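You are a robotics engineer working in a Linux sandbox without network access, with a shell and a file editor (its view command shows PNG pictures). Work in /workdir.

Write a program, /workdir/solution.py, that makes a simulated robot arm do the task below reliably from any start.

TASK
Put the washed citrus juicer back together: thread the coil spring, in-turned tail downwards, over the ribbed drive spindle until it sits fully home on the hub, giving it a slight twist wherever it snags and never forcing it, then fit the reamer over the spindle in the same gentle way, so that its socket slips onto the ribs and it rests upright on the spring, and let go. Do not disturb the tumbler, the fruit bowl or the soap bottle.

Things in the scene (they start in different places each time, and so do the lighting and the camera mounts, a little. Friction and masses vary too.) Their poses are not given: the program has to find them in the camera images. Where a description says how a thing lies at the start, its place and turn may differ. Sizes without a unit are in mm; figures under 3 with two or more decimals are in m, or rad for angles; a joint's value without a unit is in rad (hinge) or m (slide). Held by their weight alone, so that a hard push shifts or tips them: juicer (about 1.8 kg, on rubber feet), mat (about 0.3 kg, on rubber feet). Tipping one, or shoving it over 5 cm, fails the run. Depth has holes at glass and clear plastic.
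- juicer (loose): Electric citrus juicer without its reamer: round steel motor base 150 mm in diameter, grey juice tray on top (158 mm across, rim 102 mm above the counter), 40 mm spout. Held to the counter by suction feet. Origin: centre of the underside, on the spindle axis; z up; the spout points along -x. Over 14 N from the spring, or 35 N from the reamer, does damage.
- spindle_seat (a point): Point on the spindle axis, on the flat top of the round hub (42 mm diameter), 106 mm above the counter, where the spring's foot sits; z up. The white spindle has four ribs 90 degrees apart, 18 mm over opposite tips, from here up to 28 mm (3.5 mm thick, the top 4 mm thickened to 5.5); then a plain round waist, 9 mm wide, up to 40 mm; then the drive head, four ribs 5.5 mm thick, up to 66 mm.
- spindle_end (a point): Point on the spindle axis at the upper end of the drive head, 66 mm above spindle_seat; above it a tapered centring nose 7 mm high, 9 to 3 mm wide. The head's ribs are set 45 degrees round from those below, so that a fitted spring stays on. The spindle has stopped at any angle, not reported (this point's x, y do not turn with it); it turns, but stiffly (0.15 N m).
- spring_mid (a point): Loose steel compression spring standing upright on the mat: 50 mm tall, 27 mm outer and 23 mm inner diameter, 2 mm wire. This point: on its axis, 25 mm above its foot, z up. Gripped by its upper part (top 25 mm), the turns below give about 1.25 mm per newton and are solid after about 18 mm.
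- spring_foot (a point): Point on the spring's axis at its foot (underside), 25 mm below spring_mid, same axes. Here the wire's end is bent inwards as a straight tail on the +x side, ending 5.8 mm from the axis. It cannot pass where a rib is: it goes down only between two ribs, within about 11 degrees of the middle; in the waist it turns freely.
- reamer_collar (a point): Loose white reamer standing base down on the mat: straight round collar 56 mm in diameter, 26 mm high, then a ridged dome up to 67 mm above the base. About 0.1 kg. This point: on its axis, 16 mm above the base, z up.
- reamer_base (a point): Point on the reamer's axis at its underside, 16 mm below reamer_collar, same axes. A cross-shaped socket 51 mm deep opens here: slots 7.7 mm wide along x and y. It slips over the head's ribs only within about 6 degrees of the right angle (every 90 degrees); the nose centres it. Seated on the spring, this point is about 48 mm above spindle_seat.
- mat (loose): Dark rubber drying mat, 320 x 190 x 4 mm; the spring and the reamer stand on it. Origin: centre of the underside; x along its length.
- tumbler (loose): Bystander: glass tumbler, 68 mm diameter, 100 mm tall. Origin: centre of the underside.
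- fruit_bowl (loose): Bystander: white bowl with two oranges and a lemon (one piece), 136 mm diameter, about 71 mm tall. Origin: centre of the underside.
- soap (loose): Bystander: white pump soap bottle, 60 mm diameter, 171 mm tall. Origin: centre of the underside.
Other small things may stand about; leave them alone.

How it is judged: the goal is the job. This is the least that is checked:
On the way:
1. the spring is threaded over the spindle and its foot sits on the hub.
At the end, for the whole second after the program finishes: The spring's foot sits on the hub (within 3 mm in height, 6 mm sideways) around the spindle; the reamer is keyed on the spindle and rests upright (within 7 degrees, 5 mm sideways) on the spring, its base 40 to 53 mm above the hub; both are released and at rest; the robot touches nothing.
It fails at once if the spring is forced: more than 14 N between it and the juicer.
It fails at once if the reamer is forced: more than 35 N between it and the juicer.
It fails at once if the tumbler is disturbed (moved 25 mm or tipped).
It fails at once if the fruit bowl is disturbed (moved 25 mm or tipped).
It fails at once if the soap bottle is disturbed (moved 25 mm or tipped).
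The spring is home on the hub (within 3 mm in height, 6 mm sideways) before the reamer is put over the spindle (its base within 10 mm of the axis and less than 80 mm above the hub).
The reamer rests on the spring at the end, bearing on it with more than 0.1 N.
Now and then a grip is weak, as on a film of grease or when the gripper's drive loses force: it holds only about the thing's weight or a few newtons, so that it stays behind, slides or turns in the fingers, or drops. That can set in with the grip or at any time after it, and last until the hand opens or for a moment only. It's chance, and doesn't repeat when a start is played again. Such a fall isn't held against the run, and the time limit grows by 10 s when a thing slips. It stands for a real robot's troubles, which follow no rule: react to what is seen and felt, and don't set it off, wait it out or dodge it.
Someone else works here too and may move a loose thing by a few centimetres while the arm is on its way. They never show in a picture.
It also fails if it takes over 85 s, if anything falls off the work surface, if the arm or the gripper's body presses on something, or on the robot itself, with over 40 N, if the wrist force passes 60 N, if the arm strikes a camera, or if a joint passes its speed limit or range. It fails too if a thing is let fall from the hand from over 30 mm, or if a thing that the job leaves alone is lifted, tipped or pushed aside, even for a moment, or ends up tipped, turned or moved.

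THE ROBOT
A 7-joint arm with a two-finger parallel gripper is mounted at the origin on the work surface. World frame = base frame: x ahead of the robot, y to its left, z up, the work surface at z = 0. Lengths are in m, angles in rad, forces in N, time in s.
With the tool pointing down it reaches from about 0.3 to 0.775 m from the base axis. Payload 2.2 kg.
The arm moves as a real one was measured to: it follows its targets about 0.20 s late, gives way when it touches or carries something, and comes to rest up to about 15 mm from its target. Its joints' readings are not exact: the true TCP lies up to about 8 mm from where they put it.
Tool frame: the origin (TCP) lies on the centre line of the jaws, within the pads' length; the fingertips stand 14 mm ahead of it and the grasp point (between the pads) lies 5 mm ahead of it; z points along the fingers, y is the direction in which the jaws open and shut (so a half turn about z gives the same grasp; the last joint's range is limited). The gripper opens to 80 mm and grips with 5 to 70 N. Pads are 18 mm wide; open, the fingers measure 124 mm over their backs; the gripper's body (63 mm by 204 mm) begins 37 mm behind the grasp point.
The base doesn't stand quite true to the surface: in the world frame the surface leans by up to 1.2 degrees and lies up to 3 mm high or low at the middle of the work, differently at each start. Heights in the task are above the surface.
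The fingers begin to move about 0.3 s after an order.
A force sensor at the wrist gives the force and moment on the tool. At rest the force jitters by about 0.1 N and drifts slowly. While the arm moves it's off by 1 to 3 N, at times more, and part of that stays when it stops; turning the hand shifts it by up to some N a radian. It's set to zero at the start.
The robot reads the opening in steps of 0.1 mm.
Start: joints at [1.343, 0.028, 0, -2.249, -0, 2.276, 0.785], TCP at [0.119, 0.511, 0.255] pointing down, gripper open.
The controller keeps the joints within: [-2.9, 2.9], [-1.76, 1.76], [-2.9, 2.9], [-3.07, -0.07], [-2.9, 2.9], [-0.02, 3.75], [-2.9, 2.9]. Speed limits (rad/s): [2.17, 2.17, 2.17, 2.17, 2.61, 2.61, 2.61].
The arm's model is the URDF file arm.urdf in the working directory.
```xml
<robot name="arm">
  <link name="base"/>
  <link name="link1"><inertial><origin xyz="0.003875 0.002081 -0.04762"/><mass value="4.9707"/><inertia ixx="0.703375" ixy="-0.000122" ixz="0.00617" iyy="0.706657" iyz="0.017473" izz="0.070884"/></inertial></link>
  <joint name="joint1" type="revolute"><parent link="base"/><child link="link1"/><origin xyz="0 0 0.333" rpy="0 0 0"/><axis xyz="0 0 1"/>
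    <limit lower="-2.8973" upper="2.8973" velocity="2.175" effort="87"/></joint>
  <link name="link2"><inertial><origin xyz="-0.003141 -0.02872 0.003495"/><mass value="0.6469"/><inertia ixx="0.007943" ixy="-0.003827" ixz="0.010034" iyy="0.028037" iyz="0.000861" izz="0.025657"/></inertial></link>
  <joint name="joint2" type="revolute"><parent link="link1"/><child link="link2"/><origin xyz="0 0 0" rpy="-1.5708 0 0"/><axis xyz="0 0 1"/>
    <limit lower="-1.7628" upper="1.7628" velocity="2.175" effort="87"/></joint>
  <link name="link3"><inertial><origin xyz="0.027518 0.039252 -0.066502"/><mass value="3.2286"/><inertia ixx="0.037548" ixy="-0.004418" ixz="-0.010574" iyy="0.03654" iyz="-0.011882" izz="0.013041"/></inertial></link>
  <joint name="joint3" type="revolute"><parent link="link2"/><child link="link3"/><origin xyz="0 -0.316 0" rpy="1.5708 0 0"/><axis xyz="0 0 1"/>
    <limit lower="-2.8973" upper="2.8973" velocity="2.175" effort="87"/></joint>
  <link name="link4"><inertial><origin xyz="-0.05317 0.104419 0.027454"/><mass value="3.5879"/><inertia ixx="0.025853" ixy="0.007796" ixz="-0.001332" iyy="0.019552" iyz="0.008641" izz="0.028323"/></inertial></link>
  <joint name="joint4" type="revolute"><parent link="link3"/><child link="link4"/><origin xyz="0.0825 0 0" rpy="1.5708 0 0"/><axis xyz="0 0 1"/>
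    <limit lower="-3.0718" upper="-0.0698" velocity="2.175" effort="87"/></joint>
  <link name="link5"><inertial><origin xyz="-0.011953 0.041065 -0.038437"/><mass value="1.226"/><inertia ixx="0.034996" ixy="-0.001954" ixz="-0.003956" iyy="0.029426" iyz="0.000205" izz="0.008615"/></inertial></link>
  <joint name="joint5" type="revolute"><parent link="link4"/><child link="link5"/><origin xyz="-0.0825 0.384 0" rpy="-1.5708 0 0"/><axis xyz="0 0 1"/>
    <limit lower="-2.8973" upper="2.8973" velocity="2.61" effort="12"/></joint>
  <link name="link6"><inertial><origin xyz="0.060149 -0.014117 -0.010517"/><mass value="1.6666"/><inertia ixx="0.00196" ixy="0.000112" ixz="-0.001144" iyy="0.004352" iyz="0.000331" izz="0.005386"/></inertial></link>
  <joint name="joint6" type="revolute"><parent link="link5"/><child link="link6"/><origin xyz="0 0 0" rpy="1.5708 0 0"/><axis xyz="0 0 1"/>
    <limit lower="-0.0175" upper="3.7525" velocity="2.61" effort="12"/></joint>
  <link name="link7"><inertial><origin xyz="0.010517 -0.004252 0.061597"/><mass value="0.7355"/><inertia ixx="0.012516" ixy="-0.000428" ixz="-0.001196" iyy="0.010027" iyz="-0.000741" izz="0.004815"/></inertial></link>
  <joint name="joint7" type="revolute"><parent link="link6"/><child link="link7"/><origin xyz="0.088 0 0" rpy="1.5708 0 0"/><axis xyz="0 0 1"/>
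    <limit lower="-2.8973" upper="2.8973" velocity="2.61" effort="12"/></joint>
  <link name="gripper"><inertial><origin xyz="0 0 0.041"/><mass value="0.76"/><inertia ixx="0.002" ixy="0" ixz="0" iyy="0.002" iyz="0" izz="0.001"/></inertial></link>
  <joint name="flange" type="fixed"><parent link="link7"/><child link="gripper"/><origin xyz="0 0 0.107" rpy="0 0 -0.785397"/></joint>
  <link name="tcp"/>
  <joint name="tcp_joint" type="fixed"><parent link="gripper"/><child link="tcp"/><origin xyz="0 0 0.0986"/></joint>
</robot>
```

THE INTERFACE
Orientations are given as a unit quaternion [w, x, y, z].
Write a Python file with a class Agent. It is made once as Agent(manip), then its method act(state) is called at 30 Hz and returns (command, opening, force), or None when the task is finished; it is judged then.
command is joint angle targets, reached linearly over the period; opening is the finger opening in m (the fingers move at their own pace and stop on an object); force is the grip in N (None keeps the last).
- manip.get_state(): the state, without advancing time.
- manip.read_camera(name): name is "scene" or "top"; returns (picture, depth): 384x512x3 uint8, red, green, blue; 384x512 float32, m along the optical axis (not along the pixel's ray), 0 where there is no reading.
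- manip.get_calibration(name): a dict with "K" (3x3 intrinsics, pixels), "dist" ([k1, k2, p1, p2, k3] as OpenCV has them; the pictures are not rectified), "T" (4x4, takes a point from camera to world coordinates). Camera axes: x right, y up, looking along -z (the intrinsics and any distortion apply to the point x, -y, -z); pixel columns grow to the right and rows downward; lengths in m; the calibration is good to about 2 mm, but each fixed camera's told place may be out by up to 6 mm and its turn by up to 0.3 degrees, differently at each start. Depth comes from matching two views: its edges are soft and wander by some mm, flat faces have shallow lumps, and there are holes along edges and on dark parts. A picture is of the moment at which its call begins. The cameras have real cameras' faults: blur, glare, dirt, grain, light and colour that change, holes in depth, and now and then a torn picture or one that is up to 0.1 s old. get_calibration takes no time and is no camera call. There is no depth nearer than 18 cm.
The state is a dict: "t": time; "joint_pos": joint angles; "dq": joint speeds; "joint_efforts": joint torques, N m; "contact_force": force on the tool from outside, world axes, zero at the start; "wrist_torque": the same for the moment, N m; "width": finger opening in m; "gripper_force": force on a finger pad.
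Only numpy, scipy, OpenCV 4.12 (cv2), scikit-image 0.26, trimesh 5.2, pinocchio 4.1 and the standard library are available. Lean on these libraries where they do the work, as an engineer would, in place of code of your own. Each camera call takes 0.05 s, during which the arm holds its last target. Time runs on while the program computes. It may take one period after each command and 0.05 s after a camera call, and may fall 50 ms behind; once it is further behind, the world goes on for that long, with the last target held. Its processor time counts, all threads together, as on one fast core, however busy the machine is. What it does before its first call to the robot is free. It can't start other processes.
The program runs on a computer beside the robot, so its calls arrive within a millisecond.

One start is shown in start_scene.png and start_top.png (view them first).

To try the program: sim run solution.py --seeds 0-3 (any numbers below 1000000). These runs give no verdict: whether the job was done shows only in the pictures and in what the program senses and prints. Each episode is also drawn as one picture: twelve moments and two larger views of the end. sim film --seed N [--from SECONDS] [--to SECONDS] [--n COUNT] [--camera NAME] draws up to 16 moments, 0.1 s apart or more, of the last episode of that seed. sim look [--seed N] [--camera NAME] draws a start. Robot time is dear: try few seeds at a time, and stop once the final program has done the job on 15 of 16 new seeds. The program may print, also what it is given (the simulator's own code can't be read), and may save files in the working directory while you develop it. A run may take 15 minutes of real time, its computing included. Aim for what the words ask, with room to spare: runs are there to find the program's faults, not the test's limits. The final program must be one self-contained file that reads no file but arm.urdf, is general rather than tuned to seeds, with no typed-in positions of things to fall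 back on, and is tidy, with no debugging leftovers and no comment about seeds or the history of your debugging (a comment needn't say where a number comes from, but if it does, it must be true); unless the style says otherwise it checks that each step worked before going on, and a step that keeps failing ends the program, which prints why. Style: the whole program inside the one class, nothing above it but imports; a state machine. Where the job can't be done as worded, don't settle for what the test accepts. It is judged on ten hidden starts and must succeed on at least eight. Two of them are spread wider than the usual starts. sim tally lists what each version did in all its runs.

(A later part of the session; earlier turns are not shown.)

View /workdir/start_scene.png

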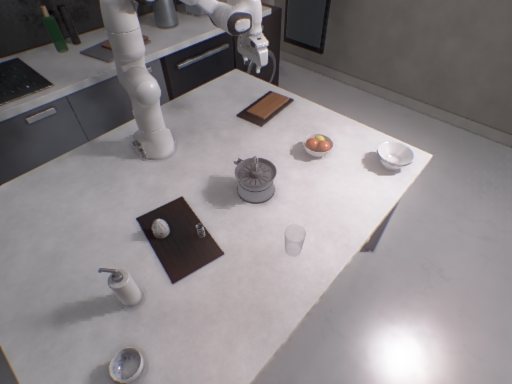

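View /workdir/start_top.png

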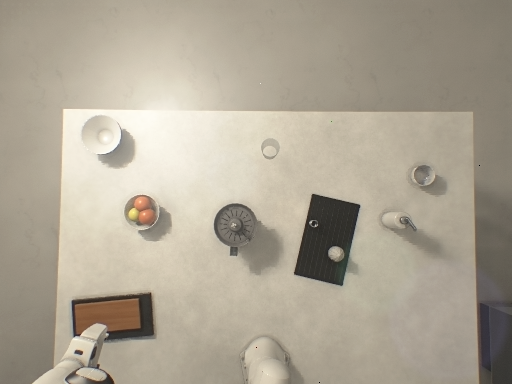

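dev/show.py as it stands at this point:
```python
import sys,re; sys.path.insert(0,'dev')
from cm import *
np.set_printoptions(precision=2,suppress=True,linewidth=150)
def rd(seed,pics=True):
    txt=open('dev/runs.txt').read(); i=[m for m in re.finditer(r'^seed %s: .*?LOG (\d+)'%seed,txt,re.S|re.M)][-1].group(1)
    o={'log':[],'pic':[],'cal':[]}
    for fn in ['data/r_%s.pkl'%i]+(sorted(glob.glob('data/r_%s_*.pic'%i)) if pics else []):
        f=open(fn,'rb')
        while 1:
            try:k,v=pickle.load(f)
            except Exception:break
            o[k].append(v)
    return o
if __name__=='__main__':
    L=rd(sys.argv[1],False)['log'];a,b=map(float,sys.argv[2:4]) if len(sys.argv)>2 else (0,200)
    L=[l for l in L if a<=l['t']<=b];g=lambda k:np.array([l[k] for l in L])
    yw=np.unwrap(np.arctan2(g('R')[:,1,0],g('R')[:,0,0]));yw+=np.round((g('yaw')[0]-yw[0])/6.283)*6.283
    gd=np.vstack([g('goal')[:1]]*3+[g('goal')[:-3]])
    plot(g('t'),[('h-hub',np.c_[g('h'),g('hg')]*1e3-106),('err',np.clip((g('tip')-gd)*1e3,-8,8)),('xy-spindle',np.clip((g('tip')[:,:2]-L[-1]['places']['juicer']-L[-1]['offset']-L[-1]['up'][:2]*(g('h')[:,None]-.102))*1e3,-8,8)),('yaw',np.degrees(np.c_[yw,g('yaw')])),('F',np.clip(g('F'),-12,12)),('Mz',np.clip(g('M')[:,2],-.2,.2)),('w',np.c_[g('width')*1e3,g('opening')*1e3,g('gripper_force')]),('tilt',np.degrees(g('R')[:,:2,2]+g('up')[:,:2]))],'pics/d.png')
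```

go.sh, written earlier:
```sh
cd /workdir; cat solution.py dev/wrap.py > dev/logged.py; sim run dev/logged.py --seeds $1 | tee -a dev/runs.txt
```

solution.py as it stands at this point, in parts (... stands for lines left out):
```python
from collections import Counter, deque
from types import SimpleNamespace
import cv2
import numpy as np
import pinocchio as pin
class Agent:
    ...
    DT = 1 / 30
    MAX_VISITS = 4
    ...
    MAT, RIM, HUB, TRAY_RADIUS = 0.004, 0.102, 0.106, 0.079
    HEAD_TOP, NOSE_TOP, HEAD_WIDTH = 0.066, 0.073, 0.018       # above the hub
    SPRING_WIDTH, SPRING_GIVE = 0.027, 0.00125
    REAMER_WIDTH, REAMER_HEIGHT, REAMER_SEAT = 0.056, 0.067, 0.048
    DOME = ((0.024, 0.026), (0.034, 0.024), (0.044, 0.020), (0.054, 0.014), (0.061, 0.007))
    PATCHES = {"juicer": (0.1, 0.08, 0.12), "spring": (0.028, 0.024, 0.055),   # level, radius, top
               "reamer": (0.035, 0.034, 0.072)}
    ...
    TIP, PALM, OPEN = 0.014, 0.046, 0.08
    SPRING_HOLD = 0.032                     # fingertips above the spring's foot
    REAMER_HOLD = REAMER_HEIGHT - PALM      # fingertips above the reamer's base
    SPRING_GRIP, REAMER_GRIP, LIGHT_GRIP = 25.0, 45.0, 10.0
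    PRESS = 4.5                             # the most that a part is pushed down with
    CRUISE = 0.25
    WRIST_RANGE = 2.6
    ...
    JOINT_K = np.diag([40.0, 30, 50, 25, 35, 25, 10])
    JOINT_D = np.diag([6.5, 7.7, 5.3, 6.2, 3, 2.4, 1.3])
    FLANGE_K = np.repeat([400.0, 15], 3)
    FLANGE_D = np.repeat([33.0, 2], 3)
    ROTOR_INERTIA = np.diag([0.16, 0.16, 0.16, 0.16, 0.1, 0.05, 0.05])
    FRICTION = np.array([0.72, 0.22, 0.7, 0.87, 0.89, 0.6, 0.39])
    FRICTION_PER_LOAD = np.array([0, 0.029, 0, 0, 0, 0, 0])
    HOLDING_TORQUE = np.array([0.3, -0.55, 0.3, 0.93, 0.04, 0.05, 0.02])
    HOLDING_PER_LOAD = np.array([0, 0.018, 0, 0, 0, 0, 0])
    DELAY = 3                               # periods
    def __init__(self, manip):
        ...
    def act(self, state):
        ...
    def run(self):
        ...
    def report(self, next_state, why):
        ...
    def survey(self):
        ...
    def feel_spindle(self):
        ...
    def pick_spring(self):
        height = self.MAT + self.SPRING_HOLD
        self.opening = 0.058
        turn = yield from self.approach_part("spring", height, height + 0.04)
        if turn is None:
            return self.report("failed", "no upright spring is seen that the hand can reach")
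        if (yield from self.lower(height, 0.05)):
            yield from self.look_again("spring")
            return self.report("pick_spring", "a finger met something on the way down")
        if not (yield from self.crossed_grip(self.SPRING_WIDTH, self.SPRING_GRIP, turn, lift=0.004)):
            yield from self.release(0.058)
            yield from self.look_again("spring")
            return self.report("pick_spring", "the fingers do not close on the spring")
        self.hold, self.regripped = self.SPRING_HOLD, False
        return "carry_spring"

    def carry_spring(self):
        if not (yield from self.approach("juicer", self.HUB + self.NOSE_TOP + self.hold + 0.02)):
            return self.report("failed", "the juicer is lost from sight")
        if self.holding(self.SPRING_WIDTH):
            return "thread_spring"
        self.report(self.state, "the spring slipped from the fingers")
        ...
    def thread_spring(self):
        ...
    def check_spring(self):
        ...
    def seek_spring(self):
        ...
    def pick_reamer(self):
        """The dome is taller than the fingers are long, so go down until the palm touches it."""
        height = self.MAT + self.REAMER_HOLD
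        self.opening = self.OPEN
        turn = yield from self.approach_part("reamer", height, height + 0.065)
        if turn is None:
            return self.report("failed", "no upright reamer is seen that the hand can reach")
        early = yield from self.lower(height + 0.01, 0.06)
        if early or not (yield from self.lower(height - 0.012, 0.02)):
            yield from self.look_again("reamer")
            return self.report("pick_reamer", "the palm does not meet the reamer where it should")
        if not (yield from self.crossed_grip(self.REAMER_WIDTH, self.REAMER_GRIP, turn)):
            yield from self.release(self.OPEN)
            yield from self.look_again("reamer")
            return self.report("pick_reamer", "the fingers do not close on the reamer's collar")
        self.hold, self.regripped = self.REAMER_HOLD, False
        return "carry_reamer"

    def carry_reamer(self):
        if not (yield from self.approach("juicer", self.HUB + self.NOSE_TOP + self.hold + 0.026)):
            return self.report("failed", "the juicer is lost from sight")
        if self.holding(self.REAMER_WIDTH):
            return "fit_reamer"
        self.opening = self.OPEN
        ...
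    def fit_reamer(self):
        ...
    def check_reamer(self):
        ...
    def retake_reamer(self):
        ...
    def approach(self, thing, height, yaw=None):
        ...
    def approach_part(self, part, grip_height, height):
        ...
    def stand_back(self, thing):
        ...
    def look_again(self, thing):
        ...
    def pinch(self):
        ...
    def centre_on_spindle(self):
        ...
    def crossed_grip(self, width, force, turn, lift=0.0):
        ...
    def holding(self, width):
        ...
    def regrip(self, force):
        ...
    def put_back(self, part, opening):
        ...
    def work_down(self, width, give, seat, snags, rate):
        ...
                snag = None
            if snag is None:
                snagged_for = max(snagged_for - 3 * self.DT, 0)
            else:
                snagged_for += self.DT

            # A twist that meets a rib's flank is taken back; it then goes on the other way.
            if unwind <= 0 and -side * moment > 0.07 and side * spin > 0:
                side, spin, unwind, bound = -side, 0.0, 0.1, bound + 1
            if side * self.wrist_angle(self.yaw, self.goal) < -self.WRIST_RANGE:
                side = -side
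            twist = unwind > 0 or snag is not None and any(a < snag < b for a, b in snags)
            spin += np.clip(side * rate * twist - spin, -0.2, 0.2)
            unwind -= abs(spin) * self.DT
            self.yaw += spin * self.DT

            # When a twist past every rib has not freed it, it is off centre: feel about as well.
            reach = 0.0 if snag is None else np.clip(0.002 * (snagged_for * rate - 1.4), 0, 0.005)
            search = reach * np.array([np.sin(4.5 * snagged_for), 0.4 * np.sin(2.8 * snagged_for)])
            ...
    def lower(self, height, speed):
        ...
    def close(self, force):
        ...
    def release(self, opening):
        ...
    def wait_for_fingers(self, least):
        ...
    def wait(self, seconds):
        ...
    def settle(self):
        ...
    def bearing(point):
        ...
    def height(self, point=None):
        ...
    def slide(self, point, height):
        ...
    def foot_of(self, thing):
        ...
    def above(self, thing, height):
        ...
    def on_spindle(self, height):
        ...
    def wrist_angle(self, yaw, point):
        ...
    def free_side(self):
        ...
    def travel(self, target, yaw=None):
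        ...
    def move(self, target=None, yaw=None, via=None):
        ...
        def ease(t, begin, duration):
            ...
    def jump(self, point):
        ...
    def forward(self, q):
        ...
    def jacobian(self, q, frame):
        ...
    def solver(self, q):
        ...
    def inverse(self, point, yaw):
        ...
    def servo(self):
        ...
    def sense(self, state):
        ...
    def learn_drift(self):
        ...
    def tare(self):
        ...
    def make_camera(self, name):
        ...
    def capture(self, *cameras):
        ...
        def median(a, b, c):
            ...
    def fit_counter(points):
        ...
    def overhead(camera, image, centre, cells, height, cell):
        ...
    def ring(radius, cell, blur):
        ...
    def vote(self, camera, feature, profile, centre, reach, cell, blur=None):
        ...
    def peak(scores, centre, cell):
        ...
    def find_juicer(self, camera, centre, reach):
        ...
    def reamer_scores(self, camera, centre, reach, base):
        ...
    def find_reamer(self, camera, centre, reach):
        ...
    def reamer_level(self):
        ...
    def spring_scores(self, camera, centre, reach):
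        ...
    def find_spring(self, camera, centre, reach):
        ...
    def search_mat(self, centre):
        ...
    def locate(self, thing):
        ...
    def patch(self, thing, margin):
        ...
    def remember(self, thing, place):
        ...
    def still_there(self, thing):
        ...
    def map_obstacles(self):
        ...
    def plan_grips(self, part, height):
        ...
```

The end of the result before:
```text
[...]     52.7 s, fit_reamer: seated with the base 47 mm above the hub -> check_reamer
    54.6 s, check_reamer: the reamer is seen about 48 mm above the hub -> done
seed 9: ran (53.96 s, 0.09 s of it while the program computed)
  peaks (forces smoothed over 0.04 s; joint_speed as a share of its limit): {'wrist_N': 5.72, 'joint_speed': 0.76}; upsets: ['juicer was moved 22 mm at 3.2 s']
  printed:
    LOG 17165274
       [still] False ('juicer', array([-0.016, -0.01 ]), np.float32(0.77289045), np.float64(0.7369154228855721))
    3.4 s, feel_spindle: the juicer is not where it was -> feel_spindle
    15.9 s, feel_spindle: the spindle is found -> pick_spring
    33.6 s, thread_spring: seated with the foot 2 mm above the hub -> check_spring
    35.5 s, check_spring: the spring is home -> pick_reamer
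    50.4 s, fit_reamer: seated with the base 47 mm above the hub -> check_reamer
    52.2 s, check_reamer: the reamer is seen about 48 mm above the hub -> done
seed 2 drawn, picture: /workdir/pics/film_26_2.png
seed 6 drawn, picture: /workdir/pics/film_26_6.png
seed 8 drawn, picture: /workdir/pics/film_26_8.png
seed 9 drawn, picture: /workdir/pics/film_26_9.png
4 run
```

```bash
cd /workdir; cat > dev/ins.py <<'E'
import sys; sys.path.insert(0,'dev')
from show import *
cols=[]
for s in sys.argv[1:]:
    A=rd(s,False)['log'];ims=[]
    for st,hold,give in(('thread_spring',32,1.25),('fit_reamer',21,0)):
        L=[l for l in A if l['state']==st];g=lambda k:np.array([l[k] for l in L])
        if not L: ims.append(np.zeros((600,500,3),'u1'));continue
        xy=(g('tip')[:,:2]-L[-1]['places']['juicer']-L[-1]['offset']-L[-1]['up'][:2]*(g('h')[:,None]-.102))*1e3
        plot(g('t'),[(s+' level, yaw',np.c_[g('h')*1e3-106-hold+give*g('F')[:,2],abs(np.degrees(g('yaw')-g('yaw')[0]))]),('F',g('F')),('Mz',g('M')[:,2]),('xy',np.clip(xy,-8,8))],'/tmp/p.png',W=500,H=150);ims.append(cv2.imread('/tmp/p.png'))
    cols.append(np.vstack(ims))
cv2.imwrite('pics/d.png',np.hstack(cols))
E
python3 dev/ins.py 2 6 8 9
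```

View /workdir/pics/d.png

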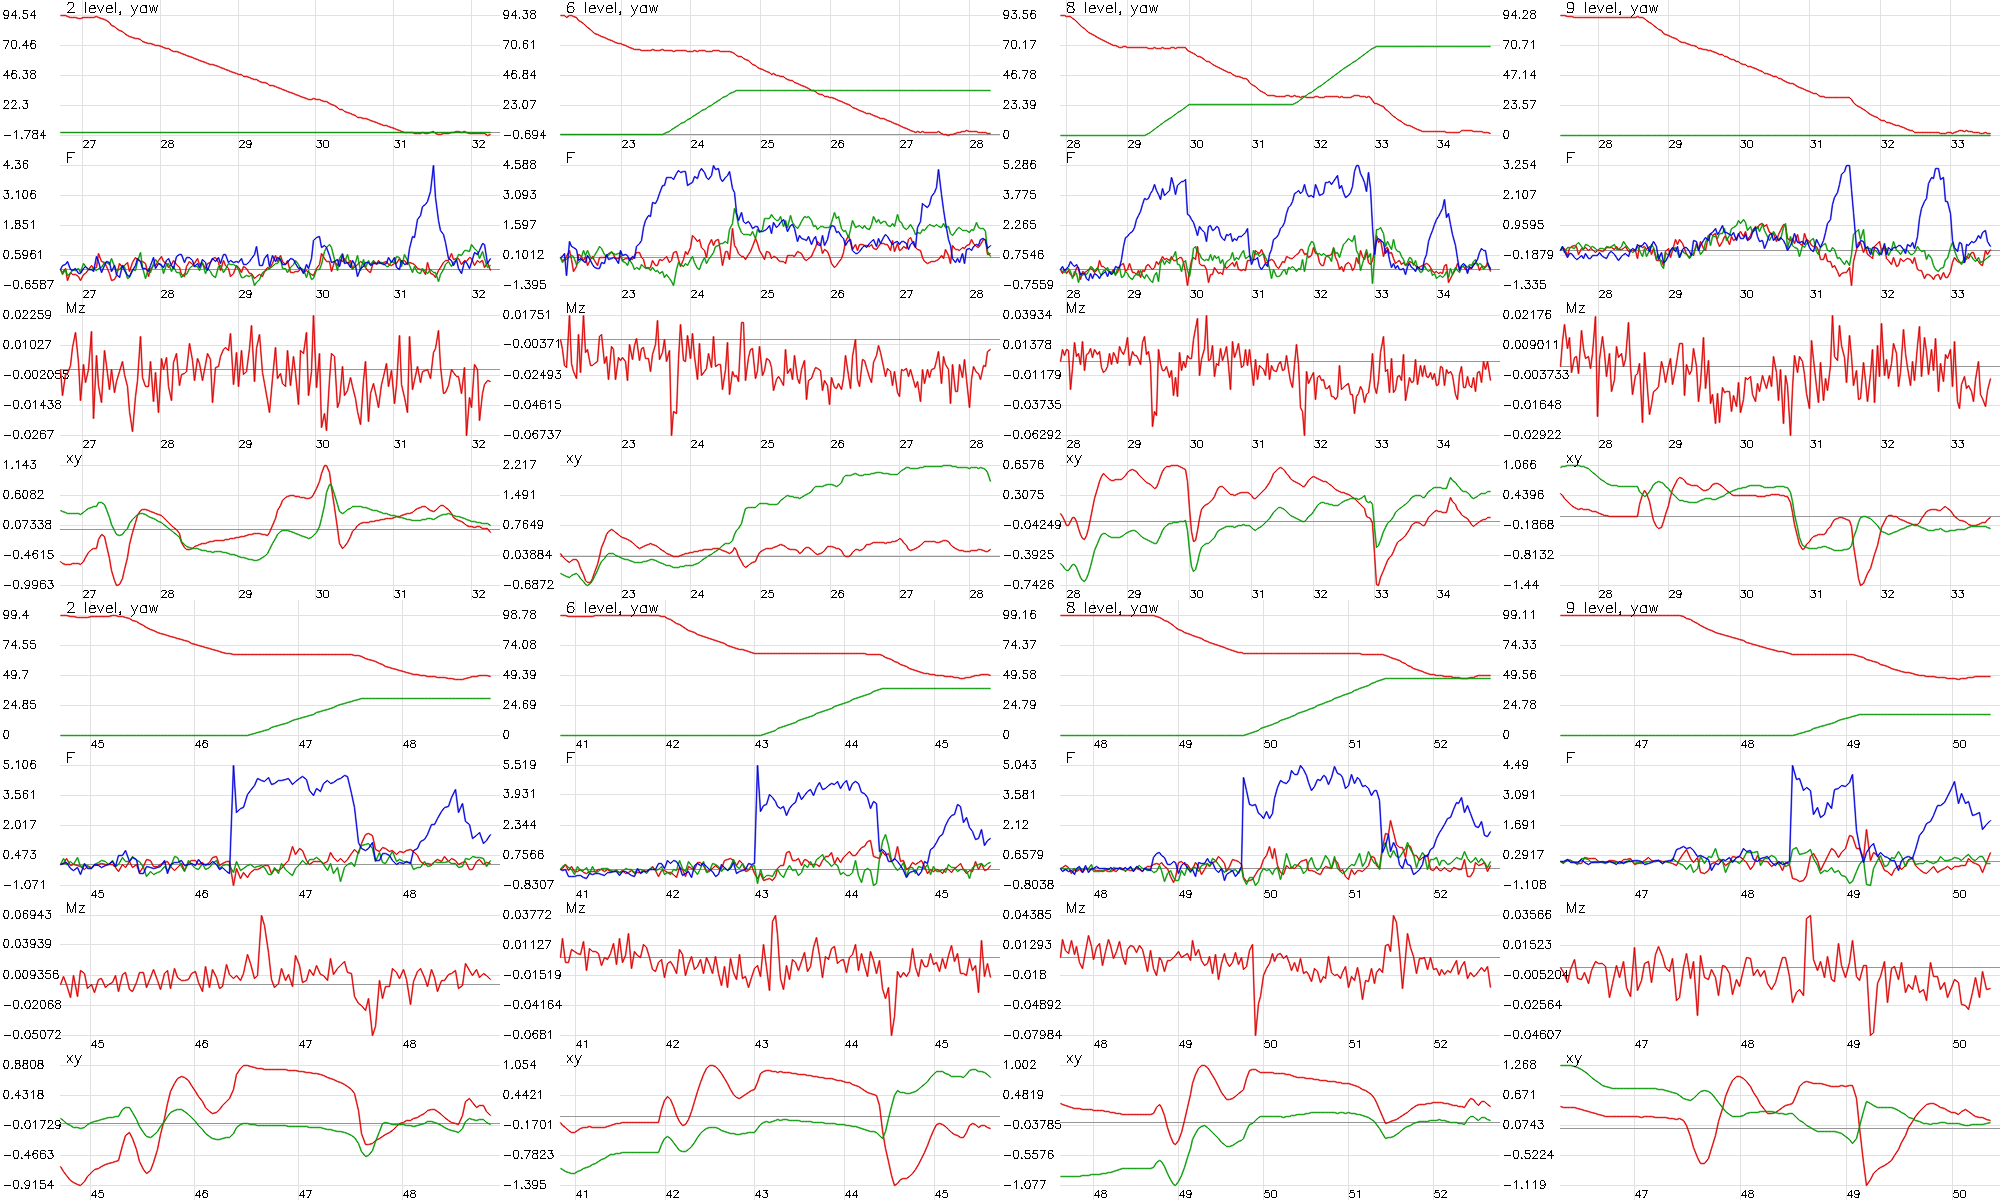

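```bash
cd /workdir; python3 - <<'E'
s=open('solution.py').read()
def rep(a,b):
    global s
    assert s.count(a)==1,(s.count(a),a)
    s=s.replace(a,b)
rep("-side * moment > 0.07 and","-side * moment > 0.08 and")
rep("spin += np.clip(side * rate * twist - spin, -0.2, 0.2)","ramp = 0.08 if twist else 0.25\n            spin += np.clip(side * rate * twist - spin, -ramp, ramp)")
open('solution.py','w').write(s)
E
cat > dev/grip.py <<'E'
import sys; sys.path.insert(0,'dev')
from show import *
for s in sys.argv[1:]:
    L=rd(s,False)['log'];o=[];p=None
    for l in L:
        if l['state'] in('carry_spring','thread_spring','carry_reamer','fit_reamer') and l['opening']==0:
            k=(l['state'][-6:],l['gripper_force'],l['width']*1e3)
            if p is None or k[0]!=p[0] or abs(k[1]-p[1])>3 or abs(k[2]-p[2])>(.7 if k[2]>20 else 30):o.append('%.1f %s %.0fN %.1f h%.0f'%(l['t'],k[0][0],k[1],k[2],l['h']*1e3));p=k
    print(s,' | '.join(o))
E
bash dev/go.sh 10-17 | grep -v -e LOG -e printed -e drawn -e 'is found' -e 'is home'; python3 dev/grip.py 2 6 8 9 10 11 12 13 14 15 16 17
```

```text
seed 10: ran (47.7 s, 0.18 s of it while the program computed)
  peaks (forces smoothed over 0.04 s; joint_speed as a share of its limit): {'wrist_N': 9.81, 'joint_speed': 0.76}
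    28.6 s, thread_spring: seated with the foot -0 mm above the hub -> check_spring
    44.1 s, fit_reamer: seated with the base 47 mm above the hub -> check_reamer
    45.9 s, check_reamer: the reamer is seen about 48 mm above the hub -> done
seed 11: stopped at 92.37 s: the program stopped with an error, or used up its computing time (92.37 s, 0.18 s of it while the program computed)
  peaks (forces smoothed over 0.04 s; joint_speed as a share of its limit): {'wrist_N': 6.96, 'joint_speed': 0.77}
    Traceback (most recent call last):
      File "/workdir/dev/logged.py", line 895, in act
        r=super().act(st)
      File "/workdir/dev/logged.py", line 84, in act
        if next(self.routine, "over") == "over":
           ~~~~^^^^^^^^^^^^^^^^^^^^^^
      File "/workdir/dev/logged.py", line 95, in run
        self.state = yield from getattr(self, self.state)()
                     ^^^^^^^^^^^^^^^^^^^^^^^^^^^^^^^^^^^^^^
      File "/workdir/dev/logged.py", line 242, in fit_reamer
        outcome, level = yield from self.work_down(
                         ^^^^^^^^^^^^^^^^^^^^^^^^^^
      File "/workdir/dev/logged.py", line 411, in work_down
        if snagged_for > 9 or snagged_for > 2 and not any(a < snag < b for a, b in snags):
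                                                      ~~~^^^^^^^^^^^^^^^^^^^^^^^^^^^^^^^^
      File "/workdir/dev/logged.py", line 411, in <genexpr>
        if snagged_for > 9 or snagged_for > 2 and not any(a < snag < b for a, b in snags):
                                                          ^^^^^^^^^^^^
    TypeError: '<' not supported between instances of 'float' and 'NoneType'
    37.7 s, thread_spring: stuck with the foot 68 mm above the hub -> thread_spring
    38.1 s, thread_spring: dropped with the foot 67 mm above the hub -> seek_spring
    42.4 s, seek_spring: the spring is caught on the ribs -> thread_spring
    45.6 s, thread_spring: seated with the foot 2 mm above the hub -> check_spring
    74.0 s, fit_reamer: stuck with the base 73 mm above the hub -> pick_reamer
       [still] False ('reamer', array([0.   , 0.016]), np.float32(0.83287185), np.float64(1.0))
    75.9 s, pick_reamer: the reamer is not where it was -> pick_reamer
seed 12: stopped at 29.66 s: the program stopped with an error, or used up its computing time (29.66 s, 0.11 s of it while the program computed)
  peaks (forces smoothed over 0.04 s; joint_speed as a share of its limit): {'wrist_N': 5.8, 'joint_speed': 0.76}
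    Traceback (most recent call last):
      File "/workdir/dev/logged.py", line 895, in act
        r=super().act(st)
      File "/workdir/dev/logged.py", line 84, in act
        if next(self.routine, "over") == "over":
           ~~~~^^^^^^^^^^^^^^^^^^^^^^
      File "/workdir/dev/logged.py", line 95, in run
        self.state = yield from getattr(self, self.state)()
                     ^^^^^^^^^^^^^^^^^^^^^^^^^^^^^^^^^^^^^^
      File "/workdir/dev/logged.py", line 176, in thread_spring
        outcome, level = yield from self.work_down(
                         ^^^^^^^^^^^^^^^^^^^^^^^^^^
      File "/workdir/dev/logged.py", line 411, in work_down
        if snagged_for > 9 or snagged_for > 2 and not any(a < snag < b for a, b in snags):
                                                      ~~~^^^^^^^^^^^^^^^^^^^^^^^^^^^^^^^^
      File "/workdir/dev/logged.py", line 411, in <genexpr>
        if snagged_for > 9 or snagged_for > 2 and not any(a < snag < b for a, b in snags):
                                                          ^^^^^^^^^^^^
    TypeError: '<' not supported between instances of 'float' and 'NoneType'
seed 13: ran (58.45 s, 0.15 s of it while the program computed)
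  peaks (forces smoothed over 0.04 s; joint_speed as a share of its limit): {'wrist_N': 5.89, 'joint_speed': 0.81}; upsets: ['juicer was moved 32 mm at 2.6 s']
       [still] False ('juicer', array([ 0.   , -0.016]), np.float32(0.28400138), np.float64(0.7122388059701492))
    3.6 s, feel_spindle: the juicer is not where it was -> feel_spindle
    36.7 s, thread_spring: seated with the foot 2 mm above the hub -> check_spring
    54.8 s, fit_reamer: seated with the base 47 mm above the hub -> check_reamer
    56.6 s, check_reamer: the reamer is seen about 48 mm above the hub -> done
seed 14: ran (49.9 s, 0.22 s of it while the program computed)
  peaks (forces smoothed over 0.04 s; joint_speed as a share of its limit): {'wrist_N': 5.85, 'joint_speed': 0.77}
    29.5 s, thread_spring: seated with the foot 3 mm above the hub -> check_spring
    46.3 s, fit_reamer: seated with the base 47 mm above the hub -> check_reamer
    48.1 s, check_reamer: the reamer is seen about 48 mm above the hub -> done
seed 15: ran (47.7 s, 0.15 s of it while the program computed)
  peaks (forces smoothed over 0.04 s; joint_speed as a share of its limit): {'wrist_N': 5.44, 'joint_speed': 0.76}
    28.5 s, thread_spring: seated with the foot -0 mm above the hub -> check_spring
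    44.1 s, fit_reamer: seated with the base 47 mm above the hub -> check_reamer
    45.9 s, check_reamer: the reamer is seen about 48 mm above the hub -> done
seed 16: ran (55.73 s, 0.06 s of it while the program computed)
  peaks (forces smoothed over 0.04 s; joint_speed as a share of its limit): {'wrist_N': 5.49, 'joint_speed': 0.77}; upsets: ['juicer was moved 20 mm at 2.2 s']
       [still] False ('juicer', array([ 0.016, -0.004]), np.float32(0.7283032), np.float64(0.6706467661691542))
    3.1 s, feel_spindle: the juicer is not where it was -> feel_spindle
    35.1 s, thread_spring: seated with the foot 1 mm above the hub -> check_spring
    50.9 s, fit_reamer: seated with the base 47 mm above the hub -> check_reamer
    53.9 s, check_reamer: the reamer is seen about 48 mm above the hub -> done
seed 17: stopped at 44.32 s: the program stopped with an error, or used up its computing time (44.32 s, 0.2 s of it while the program computed)
  peaks (forces smoothed over 0.04 s; joint_speed as a share of its limit): {'wrist_N': 6.52, 'joint_speed': 0.76}
    Traceback (most recent call last):
      File "/workdir/dev/logged.py", line 895, in act
        r=super().act(st)
      File "/workdir/dev/logged.py", line 84, in act
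        if next(self.routine, "over") == "over":
           ~~~~^^^^^^^^^^^^^^^^^^^^^^
      File "/workdir/dev/logged.py", line 95, in run
        self.state = yield from getattr(self, self.state)()
                     ^^^^^^^^^^^^^^^^^^^^^^^^^^^^^^^^^^^^^^
      File "/workdir/dev/logged.py", line 242, in fit_reamer
        outcome, level = yield from self.work_down(
                         ^^^^^^^^^^^^^^^^^^^^^^^^^^
      File "/workdir/dev/logged.py", line 411, in work_down
        if snagged_for > 9 or snagged_for > 2 and not any(a < snag < b for a, b in snags):
                                                      ~~~^^^^^^^^^^^^^^^^^^^^^^^^^^^^^^^^
      File "/workdir/dev/logged.py", line 411, in <genexpr>
        if snagged_for > 9 or snagged_for > 2 and not any(a < snag < b for a, b in snags):
                                                          ^^^^^^^^^^^^
    TypeError: '<' not supported between instances of 'float' and 'NoneType'
    27.9 s, thread_spring: seated with the foot 1 mm above the hub -> check_spring
8 run
2 23.9 s 25N 25.1 h36 | 41.9 r 45N 54.8 h27
6 19.3 s 25N 25.2 h36 | 38.0 r 45N 54.4 h26
8 24.9 s 28N 25.0 h36 | 44.6 r 45N 54.2 h26
9 24.4 s 25N 25.1 h36 | 43.4 r 45N 54.6 h25
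10 19.8 s 25N 25.2 h36 | 38.2 r 45N 55.4 h28
11 22.6 s 25N 25.9 h37 | 36.9 s 0N 31.2 h205 | 37.2 s 0N 28.5 h205 | 37.3 s 0N 25.7 h205 | 37.3 s 0N 22.7 h205 | 55.5 r 43N 52.6 h26 | 85.4 r 45N 55.2 h25
12 20.4 s 26N 25.5 h36
13 27.5 s 25N 25.0 h36 | 46.5 r 45N 54.3 h25
14 20.6 s 25N 25.0 h36 | 39.5 r 45N 55.3 h25
15 19.8 s 25N 25.2 h36 | 38.0 r 45N 54.2 h27
16 25.7 s 25N 24.9 h36 | 44.9 r 45N 55.5 h26
17 19.5 s 25N 25.1 h36 | 37.3 r 45N 54.5 h26
```

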